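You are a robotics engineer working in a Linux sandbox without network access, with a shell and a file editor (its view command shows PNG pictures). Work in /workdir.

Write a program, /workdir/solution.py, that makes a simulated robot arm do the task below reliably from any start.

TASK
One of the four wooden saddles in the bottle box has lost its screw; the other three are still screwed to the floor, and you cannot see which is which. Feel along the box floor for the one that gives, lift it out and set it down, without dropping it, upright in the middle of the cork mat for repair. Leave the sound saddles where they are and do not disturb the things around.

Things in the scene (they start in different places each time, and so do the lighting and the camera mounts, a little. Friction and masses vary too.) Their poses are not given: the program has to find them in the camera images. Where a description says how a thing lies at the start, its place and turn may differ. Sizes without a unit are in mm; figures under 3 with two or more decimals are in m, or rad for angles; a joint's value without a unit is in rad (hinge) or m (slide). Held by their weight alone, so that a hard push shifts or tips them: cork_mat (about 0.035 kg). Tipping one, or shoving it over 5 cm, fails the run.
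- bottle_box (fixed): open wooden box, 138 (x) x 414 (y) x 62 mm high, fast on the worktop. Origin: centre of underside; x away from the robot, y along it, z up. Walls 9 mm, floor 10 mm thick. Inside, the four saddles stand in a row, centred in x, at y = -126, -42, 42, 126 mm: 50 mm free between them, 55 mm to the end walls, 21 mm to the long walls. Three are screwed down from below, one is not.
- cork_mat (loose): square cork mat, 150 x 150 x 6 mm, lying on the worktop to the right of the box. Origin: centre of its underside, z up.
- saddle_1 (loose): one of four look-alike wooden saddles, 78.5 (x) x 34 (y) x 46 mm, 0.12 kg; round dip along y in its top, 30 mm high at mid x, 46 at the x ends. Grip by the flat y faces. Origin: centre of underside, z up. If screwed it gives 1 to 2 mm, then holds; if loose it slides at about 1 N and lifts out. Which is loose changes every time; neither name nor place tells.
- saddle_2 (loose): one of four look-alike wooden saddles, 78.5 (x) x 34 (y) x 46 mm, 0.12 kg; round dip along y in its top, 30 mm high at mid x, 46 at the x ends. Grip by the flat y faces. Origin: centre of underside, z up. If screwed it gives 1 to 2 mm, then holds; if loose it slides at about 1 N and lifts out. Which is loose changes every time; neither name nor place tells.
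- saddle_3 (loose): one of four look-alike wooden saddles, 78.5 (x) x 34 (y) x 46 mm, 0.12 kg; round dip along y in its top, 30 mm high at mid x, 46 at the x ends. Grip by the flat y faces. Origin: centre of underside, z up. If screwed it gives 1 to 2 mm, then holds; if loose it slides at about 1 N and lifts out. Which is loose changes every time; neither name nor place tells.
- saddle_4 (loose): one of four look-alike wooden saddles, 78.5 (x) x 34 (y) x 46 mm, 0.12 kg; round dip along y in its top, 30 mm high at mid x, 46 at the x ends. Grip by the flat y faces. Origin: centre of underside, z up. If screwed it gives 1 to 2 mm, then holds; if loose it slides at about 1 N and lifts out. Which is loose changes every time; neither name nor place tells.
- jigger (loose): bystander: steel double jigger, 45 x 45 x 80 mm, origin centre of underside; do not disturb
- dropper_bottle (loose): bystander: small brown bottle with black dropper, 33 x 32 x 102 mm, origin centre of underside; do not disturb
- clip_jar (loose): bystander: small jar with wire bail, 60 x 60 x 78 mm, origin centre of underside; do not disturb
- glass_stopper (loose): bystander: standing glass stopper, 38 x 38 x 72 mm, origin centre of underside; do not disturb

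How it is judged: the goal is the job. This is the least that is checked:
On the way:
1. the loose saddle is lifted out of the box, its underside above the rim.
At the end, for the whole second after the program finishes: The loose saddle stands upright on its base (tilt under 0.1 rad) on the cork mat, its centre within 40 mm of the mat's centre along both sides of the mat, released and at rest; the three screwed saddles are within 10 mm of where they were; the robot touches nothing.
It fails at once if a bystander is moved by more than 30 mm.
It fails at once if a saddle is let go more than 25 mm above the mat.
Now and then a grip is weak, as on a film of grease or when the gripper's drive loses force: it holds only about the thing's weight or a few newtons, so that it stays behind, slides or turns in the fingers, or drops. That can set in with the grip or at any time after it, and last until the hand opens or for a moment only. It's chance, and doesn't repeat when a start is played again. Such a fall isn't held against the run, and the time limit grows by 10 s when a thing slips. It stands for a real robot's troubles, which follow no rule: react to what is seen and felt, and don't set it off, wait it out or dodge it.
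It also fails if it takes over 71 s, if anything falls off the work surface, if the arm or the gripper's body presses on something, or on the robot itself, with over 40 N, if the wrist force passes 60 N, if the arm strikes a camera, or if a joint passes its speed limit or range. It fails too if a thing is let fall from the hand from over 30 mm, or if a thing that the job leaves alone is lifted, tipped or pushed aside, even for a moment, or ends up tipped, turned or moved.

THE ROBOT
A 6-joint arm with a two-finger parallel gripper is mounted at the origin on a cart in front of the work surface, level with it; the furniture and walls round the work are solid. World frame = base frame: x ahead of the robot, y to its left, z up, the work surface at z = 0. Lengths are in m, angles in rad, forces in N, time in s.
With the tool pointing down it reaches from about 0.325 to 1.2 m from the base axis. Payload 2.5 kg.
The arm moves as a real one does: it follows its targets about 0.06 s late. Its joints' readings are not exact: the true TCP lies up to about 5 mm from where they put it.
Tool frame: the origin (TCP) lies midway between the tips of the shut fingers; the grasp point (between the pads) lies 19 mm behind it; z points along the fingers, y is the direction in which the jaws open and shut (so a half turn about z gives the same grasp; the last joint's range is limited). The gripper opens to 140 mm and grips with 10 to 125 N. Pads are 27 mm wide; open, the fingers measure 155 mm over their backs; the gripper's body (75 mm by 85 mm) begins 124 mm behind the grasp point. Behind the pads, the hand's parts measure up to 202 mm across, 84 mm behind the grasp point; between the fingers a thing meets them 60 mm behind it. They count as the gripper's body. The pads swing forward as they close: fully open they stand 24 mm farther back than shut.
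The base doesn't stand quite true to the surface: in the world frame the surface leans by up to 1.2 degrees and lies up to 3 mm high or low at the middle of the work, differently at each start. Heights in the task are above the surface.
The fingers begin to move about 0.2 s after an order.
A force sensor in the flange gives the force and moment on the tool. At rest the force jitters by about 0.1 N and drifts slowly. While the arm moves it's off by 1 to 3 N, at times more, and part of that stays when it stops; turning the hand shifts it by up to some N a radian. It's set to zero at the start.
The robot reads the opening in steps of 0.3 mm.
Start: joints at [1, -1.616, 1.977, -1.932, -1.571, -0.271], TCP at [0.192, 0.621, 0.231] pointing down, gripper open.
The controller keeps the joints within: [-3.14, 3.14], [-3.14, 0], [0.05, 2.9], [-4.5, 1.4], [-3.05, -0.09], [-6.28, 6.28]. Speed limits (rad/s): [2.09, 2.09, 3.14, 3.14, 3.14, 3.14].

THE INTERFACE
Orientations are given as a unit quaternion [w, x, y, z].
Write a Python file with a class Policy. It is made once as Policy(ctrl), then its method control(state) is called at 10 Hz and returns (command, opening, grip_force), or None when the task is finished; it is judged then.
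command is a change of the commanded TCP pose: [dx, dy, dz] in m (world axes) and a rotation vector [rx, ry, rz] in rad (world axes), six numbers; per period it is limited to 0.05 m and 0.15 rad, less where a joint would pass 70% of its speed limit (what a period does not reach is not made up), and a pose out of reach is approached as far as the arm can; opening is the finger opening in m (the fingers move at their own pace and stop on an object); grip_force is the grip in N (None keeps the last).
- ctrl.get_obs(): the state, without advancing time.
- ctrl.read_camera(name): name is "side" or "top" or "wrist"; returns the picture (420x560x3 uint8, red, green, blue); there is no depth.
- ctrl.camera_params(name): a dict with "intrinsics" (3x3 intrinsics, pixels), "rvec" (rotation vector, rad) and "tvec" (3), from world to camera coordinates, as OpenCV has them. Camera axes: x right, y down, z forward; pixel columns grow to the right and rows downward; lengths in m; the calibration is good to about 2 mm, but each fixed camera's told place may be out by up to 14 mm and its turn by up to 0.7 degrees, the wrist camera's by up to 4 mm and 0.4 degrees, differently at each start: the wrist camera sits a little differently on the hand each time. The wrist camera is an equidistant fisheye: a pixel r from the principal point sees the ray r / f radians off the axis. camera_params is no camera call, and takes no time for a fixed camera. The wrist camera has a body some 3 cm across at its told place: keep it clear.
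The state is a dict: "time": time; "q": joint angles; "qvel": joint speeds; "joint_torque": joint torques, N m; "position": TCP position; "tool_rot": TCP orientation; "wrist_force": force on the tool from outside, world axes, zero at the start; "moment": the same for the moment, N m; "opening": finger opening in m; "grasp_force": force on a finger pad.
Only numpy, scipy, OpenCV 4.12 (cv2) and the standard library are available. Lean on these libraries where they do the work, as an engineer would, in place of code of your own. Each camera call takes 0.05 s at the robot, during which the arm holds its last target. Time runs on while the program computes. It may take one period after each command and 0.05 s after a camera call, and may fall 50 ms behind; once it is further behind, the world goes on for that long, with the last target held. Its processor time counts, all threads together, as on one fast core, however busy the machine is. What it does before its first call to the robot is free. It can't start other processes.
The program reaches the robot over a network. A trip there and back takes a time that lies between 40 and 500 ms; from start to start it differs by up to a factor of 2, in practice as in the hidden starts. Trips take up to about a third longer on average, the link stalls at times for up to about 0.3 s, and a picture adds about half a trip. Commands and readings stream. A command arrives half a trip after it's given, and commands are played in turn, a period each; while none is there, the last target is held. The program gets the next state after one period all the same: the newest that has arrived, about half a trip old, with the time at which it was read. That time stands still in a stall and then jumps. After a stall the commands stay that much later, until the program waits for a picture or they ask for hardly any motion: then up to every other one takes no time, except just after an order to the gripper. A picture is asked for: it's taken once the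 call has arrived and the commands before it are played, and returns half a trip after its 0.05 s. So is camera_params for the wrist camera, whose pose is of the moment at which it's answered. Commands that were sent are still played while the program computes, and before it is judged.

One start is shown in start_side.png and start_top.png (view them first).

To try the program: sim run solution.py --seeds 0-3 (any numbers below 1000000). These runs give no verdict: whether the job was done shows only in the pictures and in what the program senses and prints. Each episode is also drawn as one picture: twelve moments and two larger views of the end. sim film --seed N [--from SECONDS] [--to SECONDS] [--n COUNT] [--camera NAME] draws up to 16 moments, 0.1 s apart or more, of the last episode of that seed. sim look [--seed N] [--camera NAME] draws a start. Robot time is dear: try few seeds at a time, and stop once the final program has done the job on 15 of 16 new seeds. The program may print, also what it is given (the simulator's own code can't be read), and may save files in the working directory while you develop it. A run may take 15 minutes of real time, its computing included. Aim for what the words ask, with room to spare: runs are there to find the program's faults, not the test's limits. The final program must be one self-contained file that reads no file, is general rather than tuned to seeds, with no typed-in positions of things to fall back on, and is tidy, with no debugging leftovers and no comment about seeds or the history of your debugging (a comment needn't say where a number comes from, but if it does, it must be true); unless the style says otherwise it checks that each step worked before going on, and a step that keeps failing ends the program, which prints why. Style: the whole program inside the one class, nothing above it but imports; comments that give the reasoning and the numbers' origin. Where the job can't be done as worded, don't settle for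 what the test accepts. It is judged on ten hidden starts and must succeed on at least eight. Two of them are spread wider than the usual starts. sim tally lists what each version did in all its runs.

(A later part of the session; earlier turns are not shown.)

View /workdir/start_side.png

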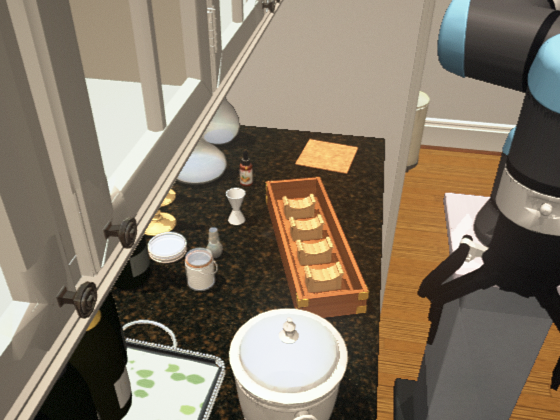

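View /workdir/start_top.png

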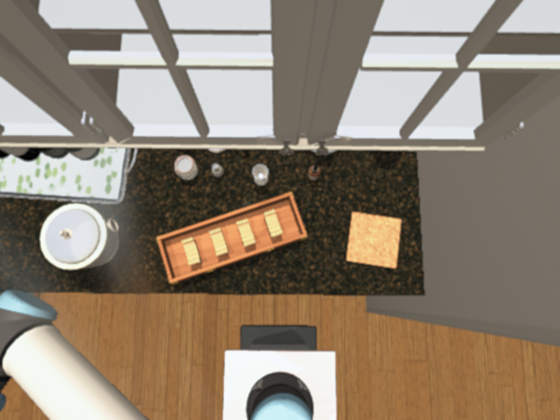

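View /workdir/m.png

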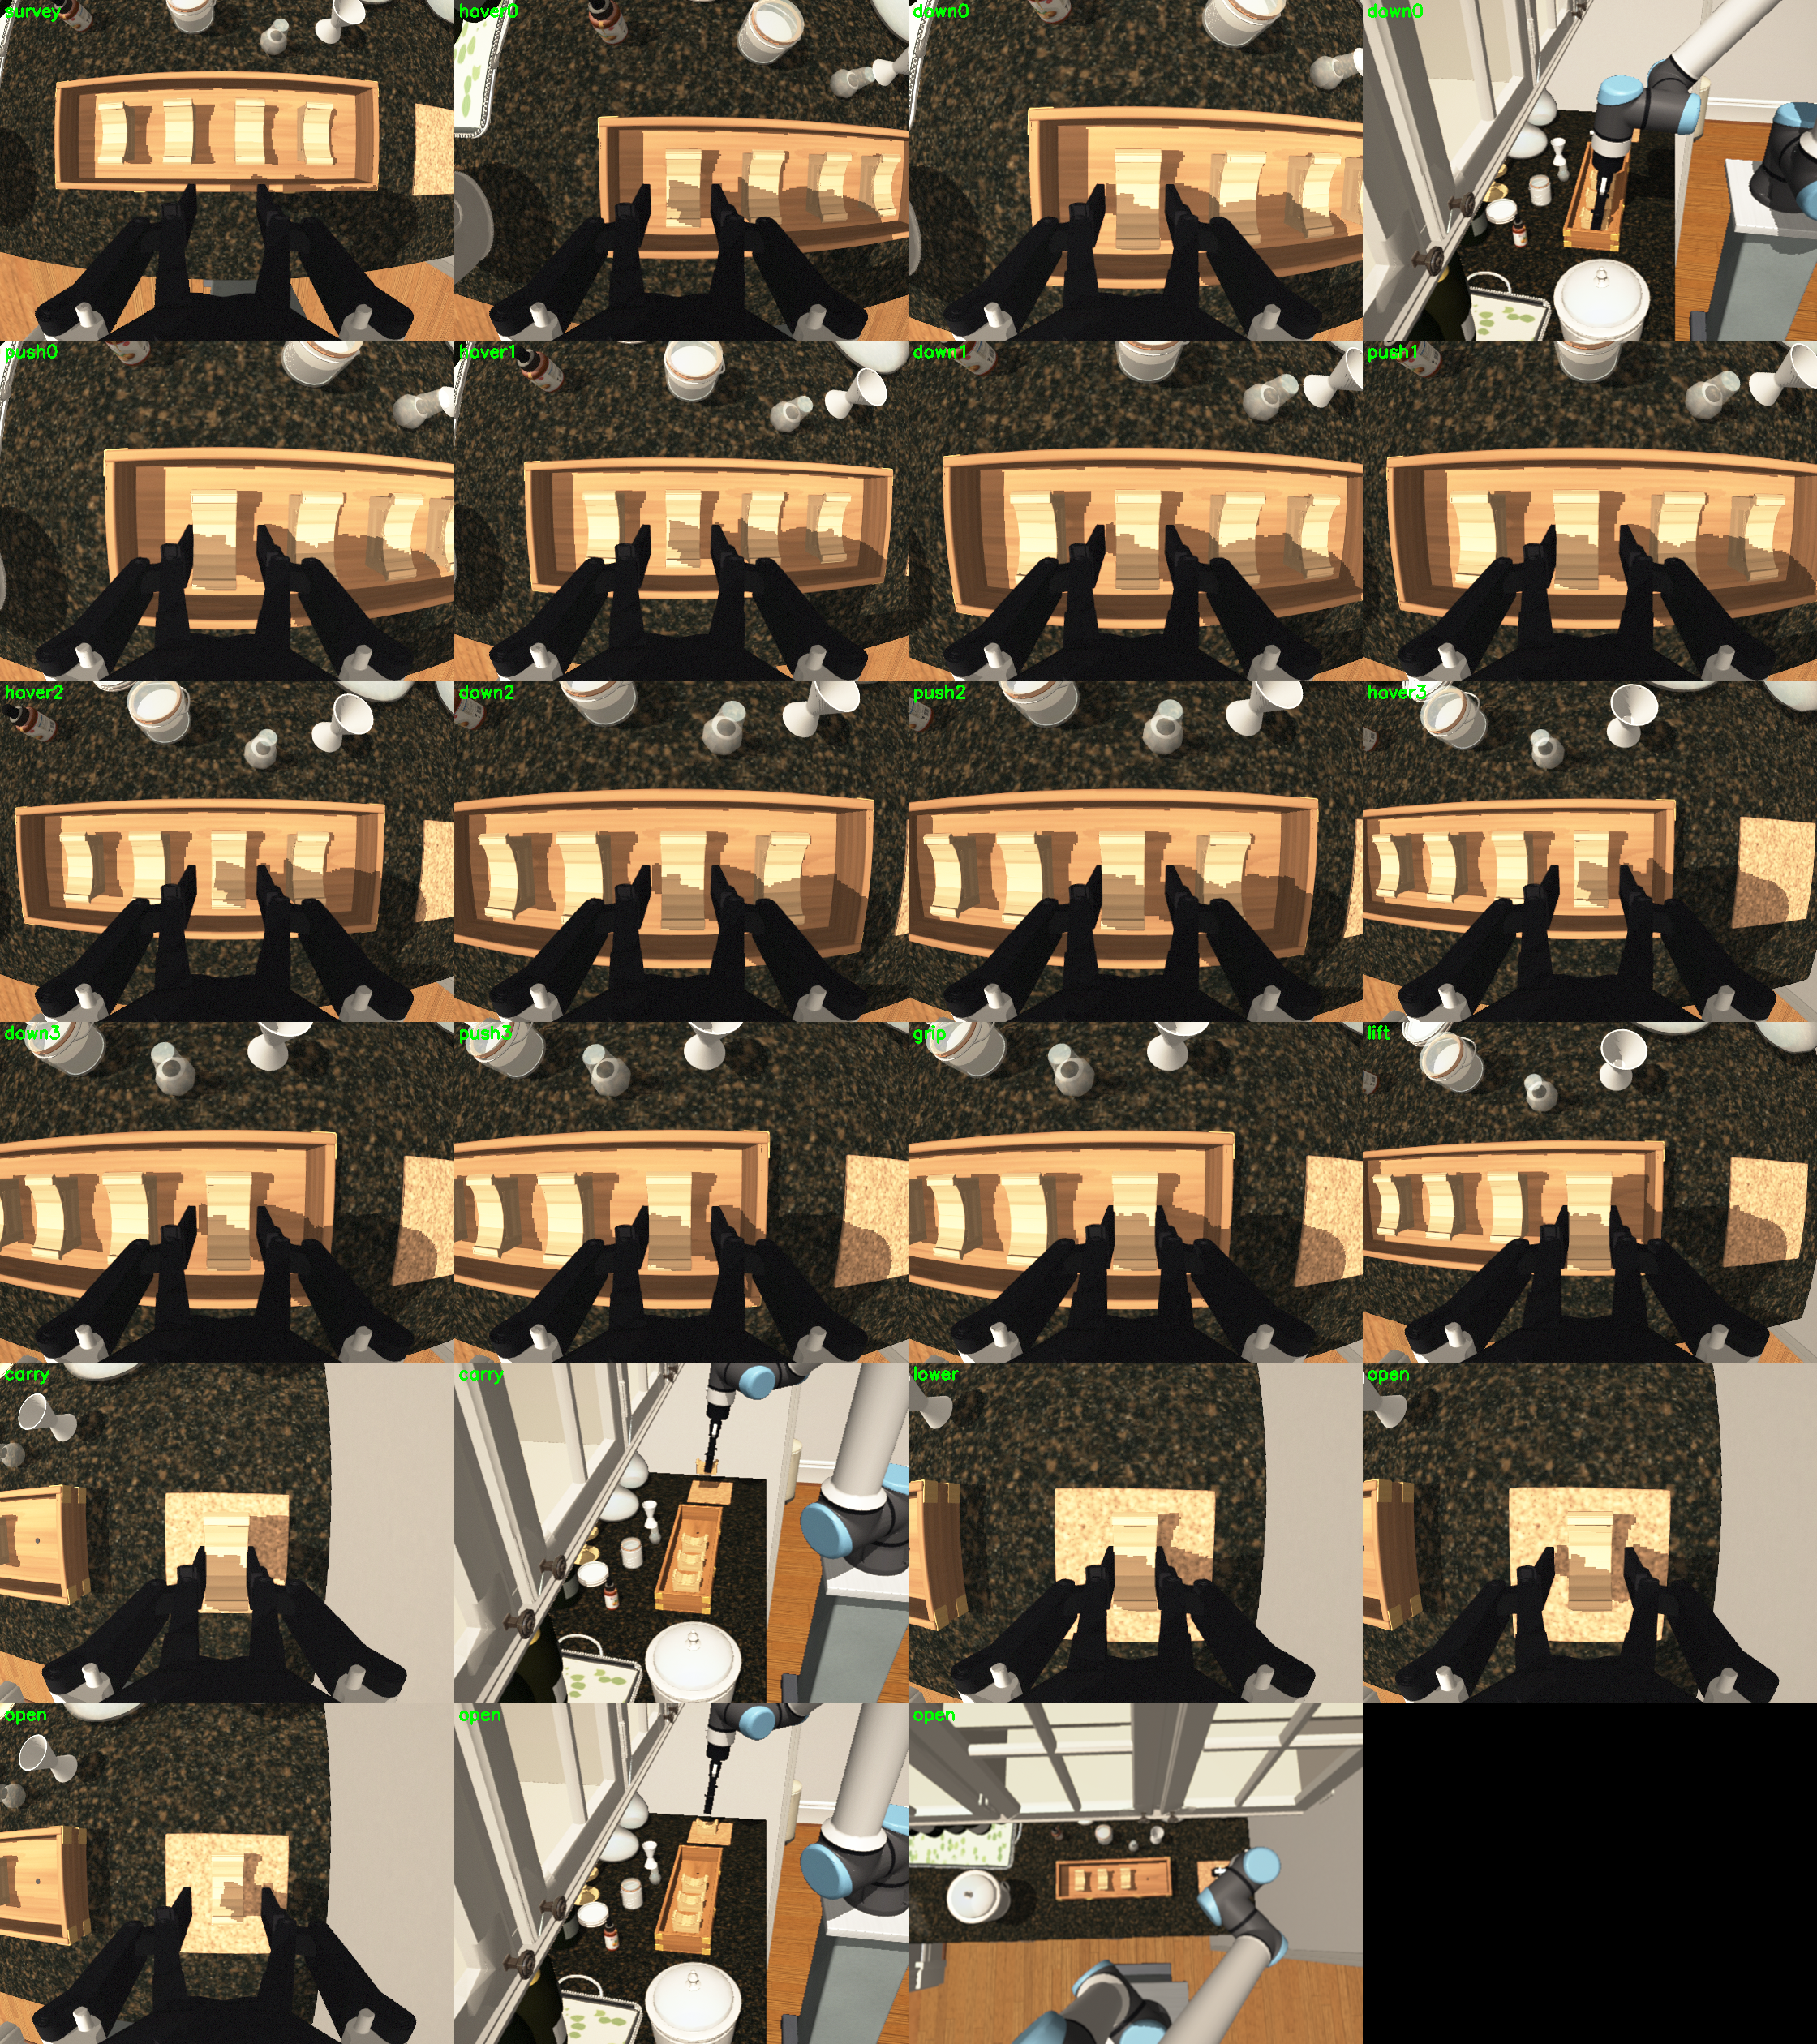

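```bash
cd /workdir; cp d/p1.pkl d/p1_s2.pkl; tail -62 o.txt | cut -c1-130 | sed -n 25,52p; python3 -c "
import pickle,cv2,numpy as np
log,pics=pickle.load(open('d/p1.pkl','rb'))
def z(i,x,y):
    im=pics[i][2][y-90:y+90,x-110:x+110].astype(np.float32)
    a=cv2.resize(im[...,::-1].astype(np.uint8),None,fx=3,fy=3,interpolation=cv2.INTER_CUBIC)
    b=cv2.GaussianBlur(im,(0,0),.8)+5
    h=np.clip((b[...,1]/b[...,0]-.55)*600,0,255).astype(np.uint8)
    h=cv2.cvtColor(cv2.resize(h,None,fx=3,fy=3),cv2.COLOR_GRAY2BGR)
    return np.vstack([a,h])
cv2.imwrite('m.png',np.hstack([z(1,200,160),z(6,280,230),z(25,280,230)]))
"
```

View /workdir/m.png

```text
lower 42.87 [ 524.  -292.    15.7] [-0.05  0.07  0.62] [-1.47 -1.27 -0.58] [ 0.01  0.35 -0.01] 32.3 39.7
lower 42.97 [ 524.  -292.    15.3] [-0.06  0.08  0.61] [-1.58 -1.25 -0.46] [ 0.01  0.36 -0.02] 32.3 39.7
lower 43.07 [ 524.  -292.    14.9] [-0.05  0.08  0.62] [-1.99 -1.43 -0.55] [ 0.02  0.36 -0.01] 32.3 39.7
lower 43.16 [ 524.  -292.    14.5] [-0.05  0.07  0.66] [-1.75 -1.3  -0.42] [ 0.01  0.34 -0.02] 32.3 39.7
lower 43.26 [ 524.  -292.    14.1] [-0.05  0.08  0.64] [-1.35 -1.14 -1.  ] [ 0.02  0.35 -0.01] 32.3 39.7
lower 43.36 [ 524.  -292.    13.7] [-0.05  0.06  0.66] [-1.44 -1.38 -1.1 ] [ 0.01  0.35 -0.01] 32.3 39.7
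lower 43.47 [ 524.  -292.    13.3] [-0.05  0.07  0.61] [-1.02 -0.86 -0.33] [ 0.    0.36 -0.01] 32.3 39.7
lower 43.57 [ 524.  -292.    12.9] [-0.06  0.08  0.61] [-1.15 -0.89 -0.29] [ 0.    0.36 -0.  ] 32.3 39.7
lower 43.66 [ 524.  -292.    12.5] [-0.06  0.07  0.64] [-1.24 -0.82 -0.14] [ 0.01  0.36 -0.  ] 32.3 39.7
lower 43.76 [ 524.  -292.    12.1] [-0.06  0.06  0.64] [-1.5  -0.82  1.19] [0.07 0.44 0.01] 32.3 39.8
lower 43.80 [ 524.  -292.    11.7] [0.01 0.02 0.96] [-2.38  0.3   5.07] [0.4  0.5  0.05] 32.3 40.2
lower 43.80 [ 524.  -292.    11.7] [0.01 0.02 0.96] [-2.38  0.3   5.07] [0.4  0.5  0.05] 32.3 40.2
lower 44.07 [ 524.  -292.    11.7] [ 0.59 -0.53  0.82] [-6.48  3.36 19.55] [1.77 1.25 0.21] 32.3 41.6
lower 44.17 [ 524.  -292.    11.7] [ 0.58 -0.54  0.82] [-6.02  3.03 18.95] [1.65 1.16 0.2 ] 32.3 41.5
open 44.60 [ 524.  -292.    11.7] [ 0.58 -0.54  0.82] [-6.04  3.16 18.42] [1.63 1.15 0.2 ] 32.3 41.5
open 44.71 [ 524.  -292.    11.7] [ 0.58 -0.55  0.83] [-6.43  2.87 18.62] [1.63 1.15 0.2 ] 32.3 41.5
open 44.80 [ 524.  -292.    11.7] [ 0.56 -0.51  0.79] [-0.73 -0.71 -0.21] [-0.04  0.28 -0.02] 34.6 0.9
open 44.91 [ 524.  -292.    11.7] [ 0.05 -0.03  0.1 ] [-1.74 -1.02 -0.04] [ 0.02  0.31 -0.02] 58.9 0.0
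open 45.00 [ 524.  -292.    11.7] [0.02 0.01 0.03] [-1.5  -0.72 -0.09] [ 0.    0.31 -0.02] 60.1 0.0
open 45.10 [ 524.  -292.    11.7] [0.01 0.   0.01] [-1.74 -0.58  0.16] [ 0.01  0.31 -0.02] 60.1 0.0
open 45.20 [ 524.  -292.    11.7] [ 0.01  0.02 -0.  ] [-1.79 -0.66  0.1 ] [ 0.    0.3  -0.01] 60.1 0.0
open 45.31 [ 524.  -292.    11.7] [ 0.   -0.01  0.01] [-1.66 -0.68 -0.1 ] [ 0.01  0.31 -0.02] 60.1 0.0
open 45.66 [ 524.   -292.     12.86] [ 0.02 -0.01 -1.15] [-1.44 -0.73  0.22] [ 0.01  0.31 -0.01] 60.1 0.0
open 45.75 [ 524.   -292.     16.28] [-0.04  0.05 -4.01] [-1.37 -0.78 -0.36] [ 0.01  0.3  -0.01] 60.1 0.0
open 45.86 [ 524.   -292.     21.76] [-0.08  0.09 -6.88] [-1.59 -0.55 -0.32] [ 0.01  0.31 -0.02] 60.1 0.0
open 45.96 [ 524.   -292.     28.98] [-0.07  0.08 -9.37] [-1.12 -0.85 -0.57] [ 0.01  0.31 -0.01] 60.1 0.0
open 46.05 [ 524.   -292.     37.52] [ -0.05   0.07 -11.93] [-1.19 -1.58 -0.77] [ 0.02  0.31 -0.  ] 60.1 0.0
open 46.15 [ 524.   -292.     46.88] [ -0.05   0.05 -13.34] [-1.17 -0.72  0.15] [ 0.01  0.3  -0.01] 60.1 0.0
Traceback (most recent call last):
  File "<string>", line 11, in <module>
    cv2.imwrite('m.png',np.hstack([z(1,200,160),z(6,280,230),z(25,280,230)]))
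                                                             ~^^^^^^^^^^^^
  File "<string>", line 5, in z
    im=pics[i][2][y-90:y+90,x-110:x+110].astype(np.float32)
       ~~~~^^^
IndexError: list index out of range
```

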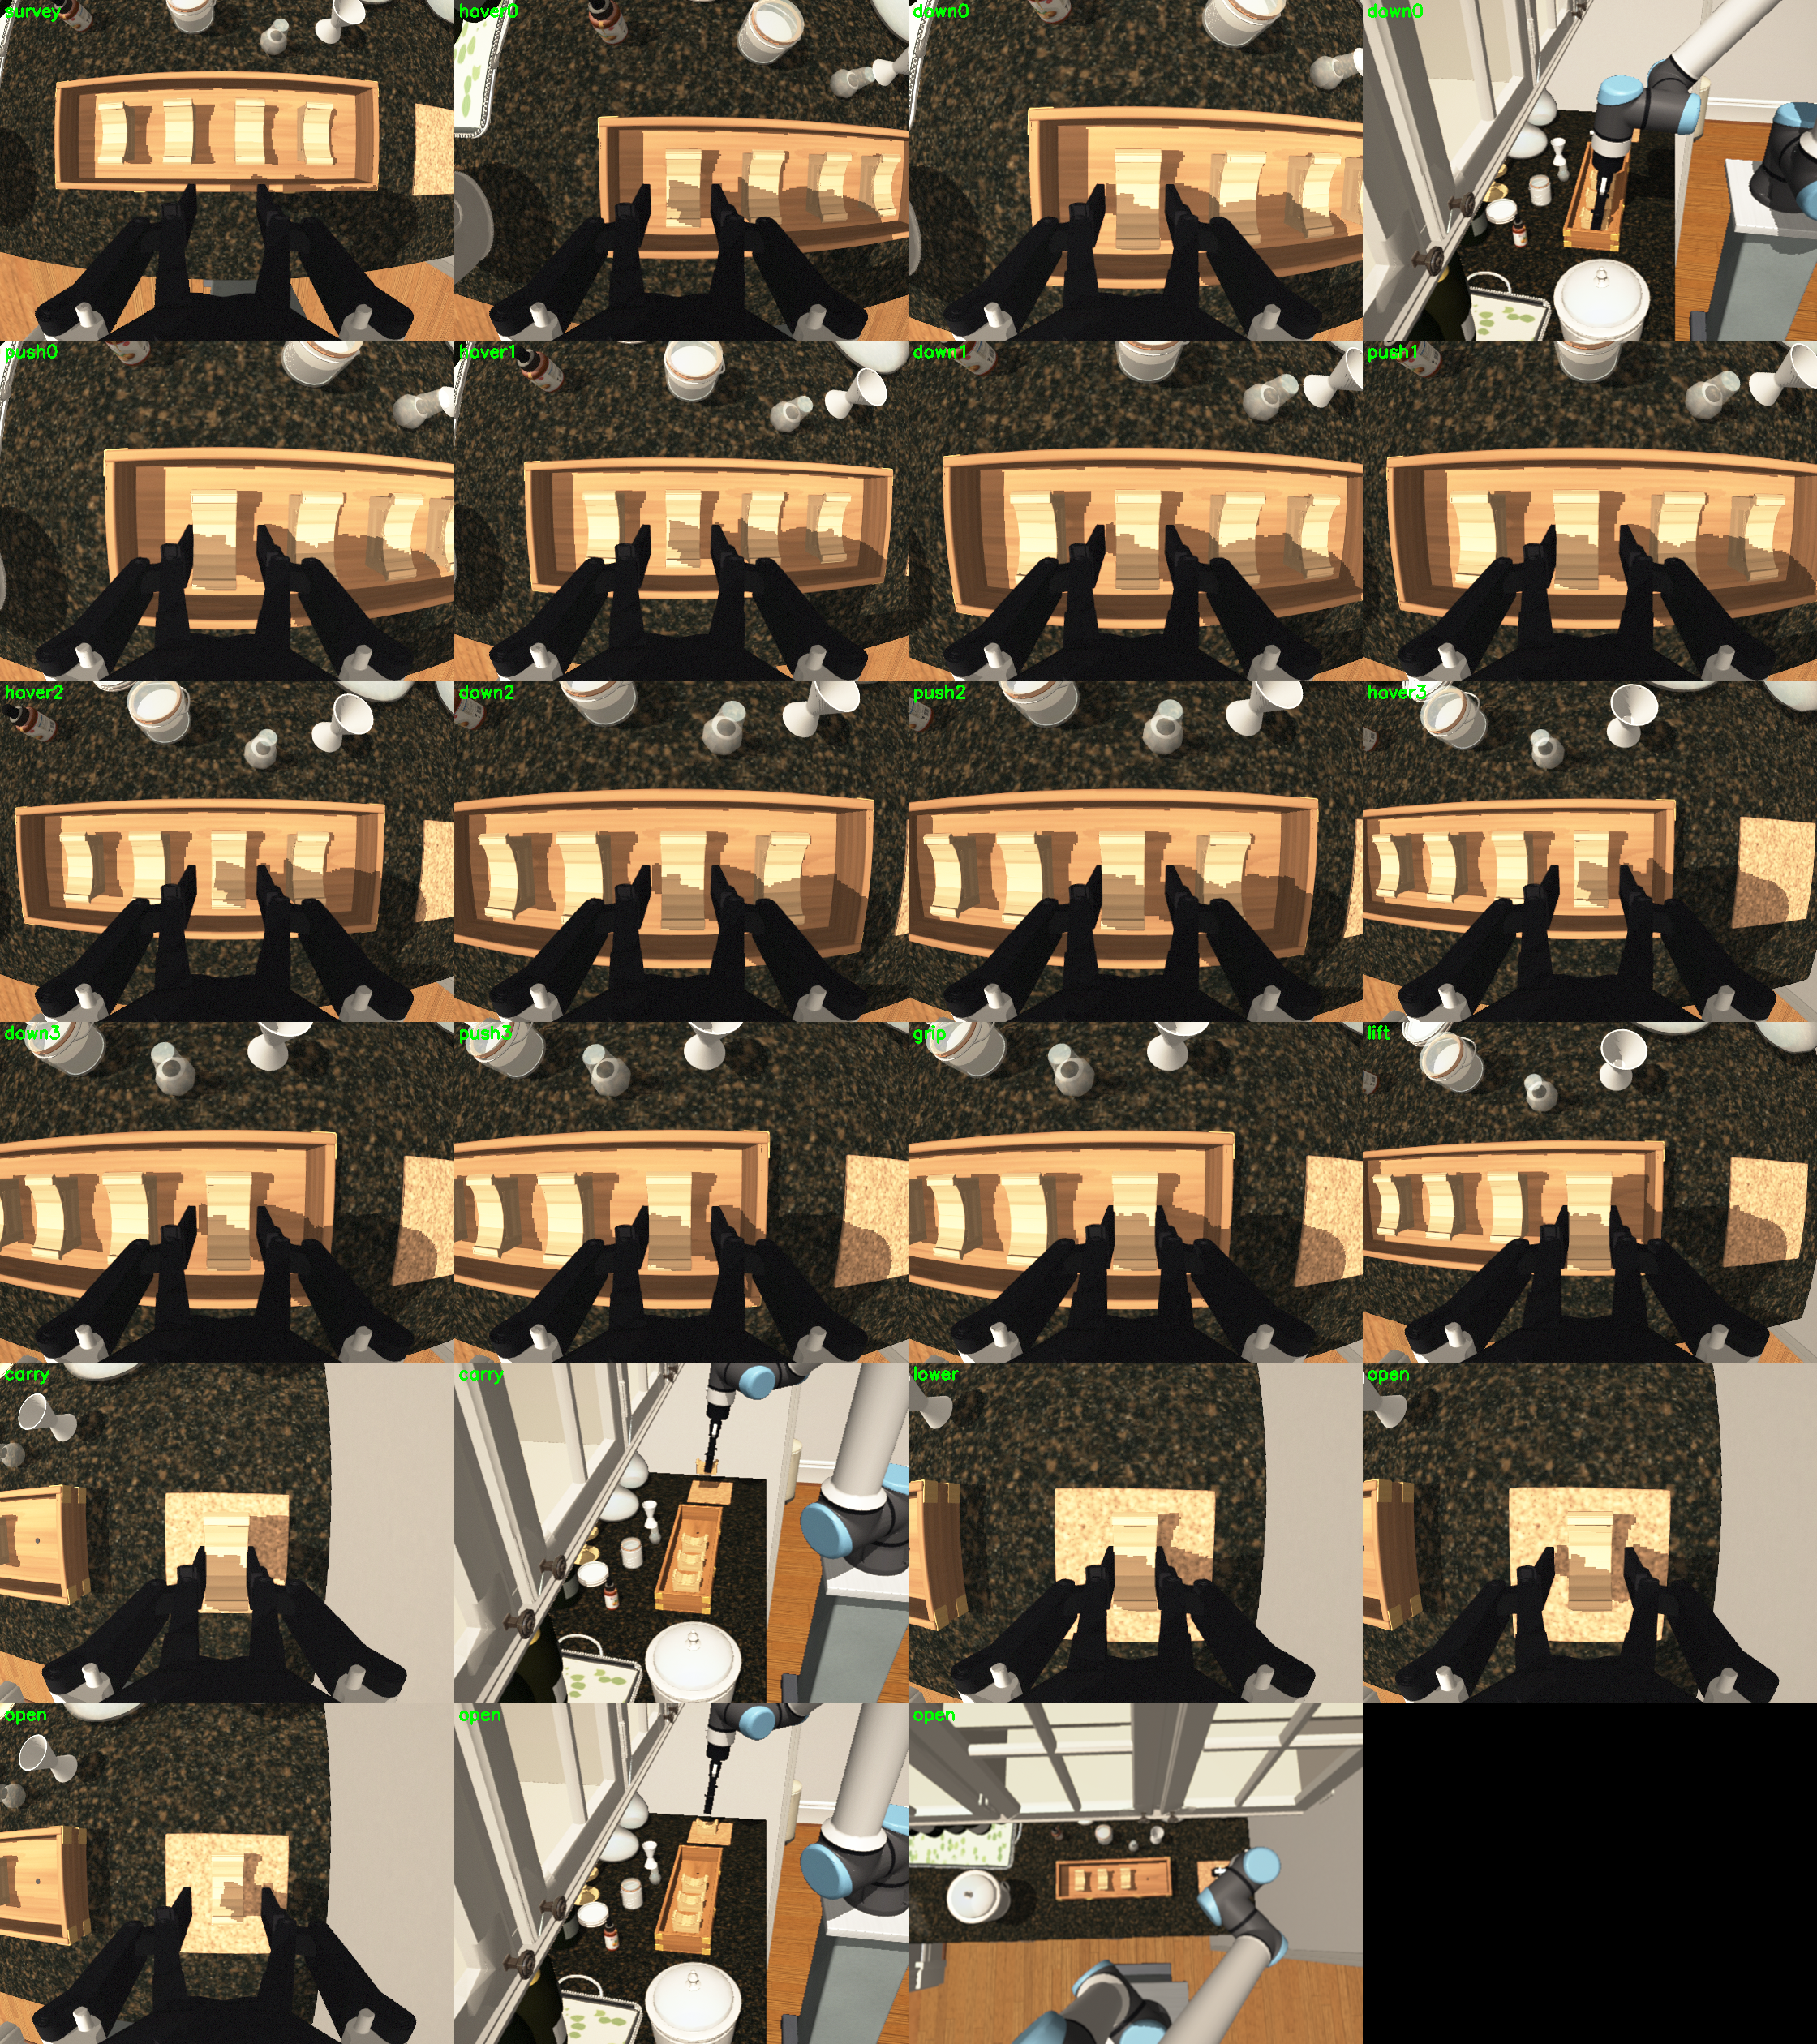

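```bash
cd /workdir; python3 -c "
import pickle,cv2,numpy as np
log,pics=pickle.load(open('d/p1.pkl','rb'))
def z(i,x,y):
    im=pics[i][2][y-90:y+90,x-100:x+100].astype(np.float32)
    a=cv2.resize(im[...,::-1].astype(np.uint8),None,fx=3,fy=3,interpolation=cv2.INTER_CUBIC)
    b=cv2.GaussianBlur(im,(0,0),.8)+5
    h=np.clip((b[...,2]/b[...,1]-.5)*700,0,255).astype(np.uint8)
    h=cv2.cvtColor(cv2.resize(h,None,fx=3,fy=3),cv2.COLOR_GRAY2BGR)
    g=np.clip((b[...,1]/b[...,0]-.55)*600,0,255).astype(np.uint8)
    g=cv2.cvtColor(cv2.resize(g,None,fx=3,fy=3),cv2.COLOR_GRAY2BGR)
    return np.vstack([a,h,g])
cv2.imwrite('m.png',np.hstack([z(1,200,160),z(6,280,230),z(21,280,230)]))
"
```

View /workdir/m.png

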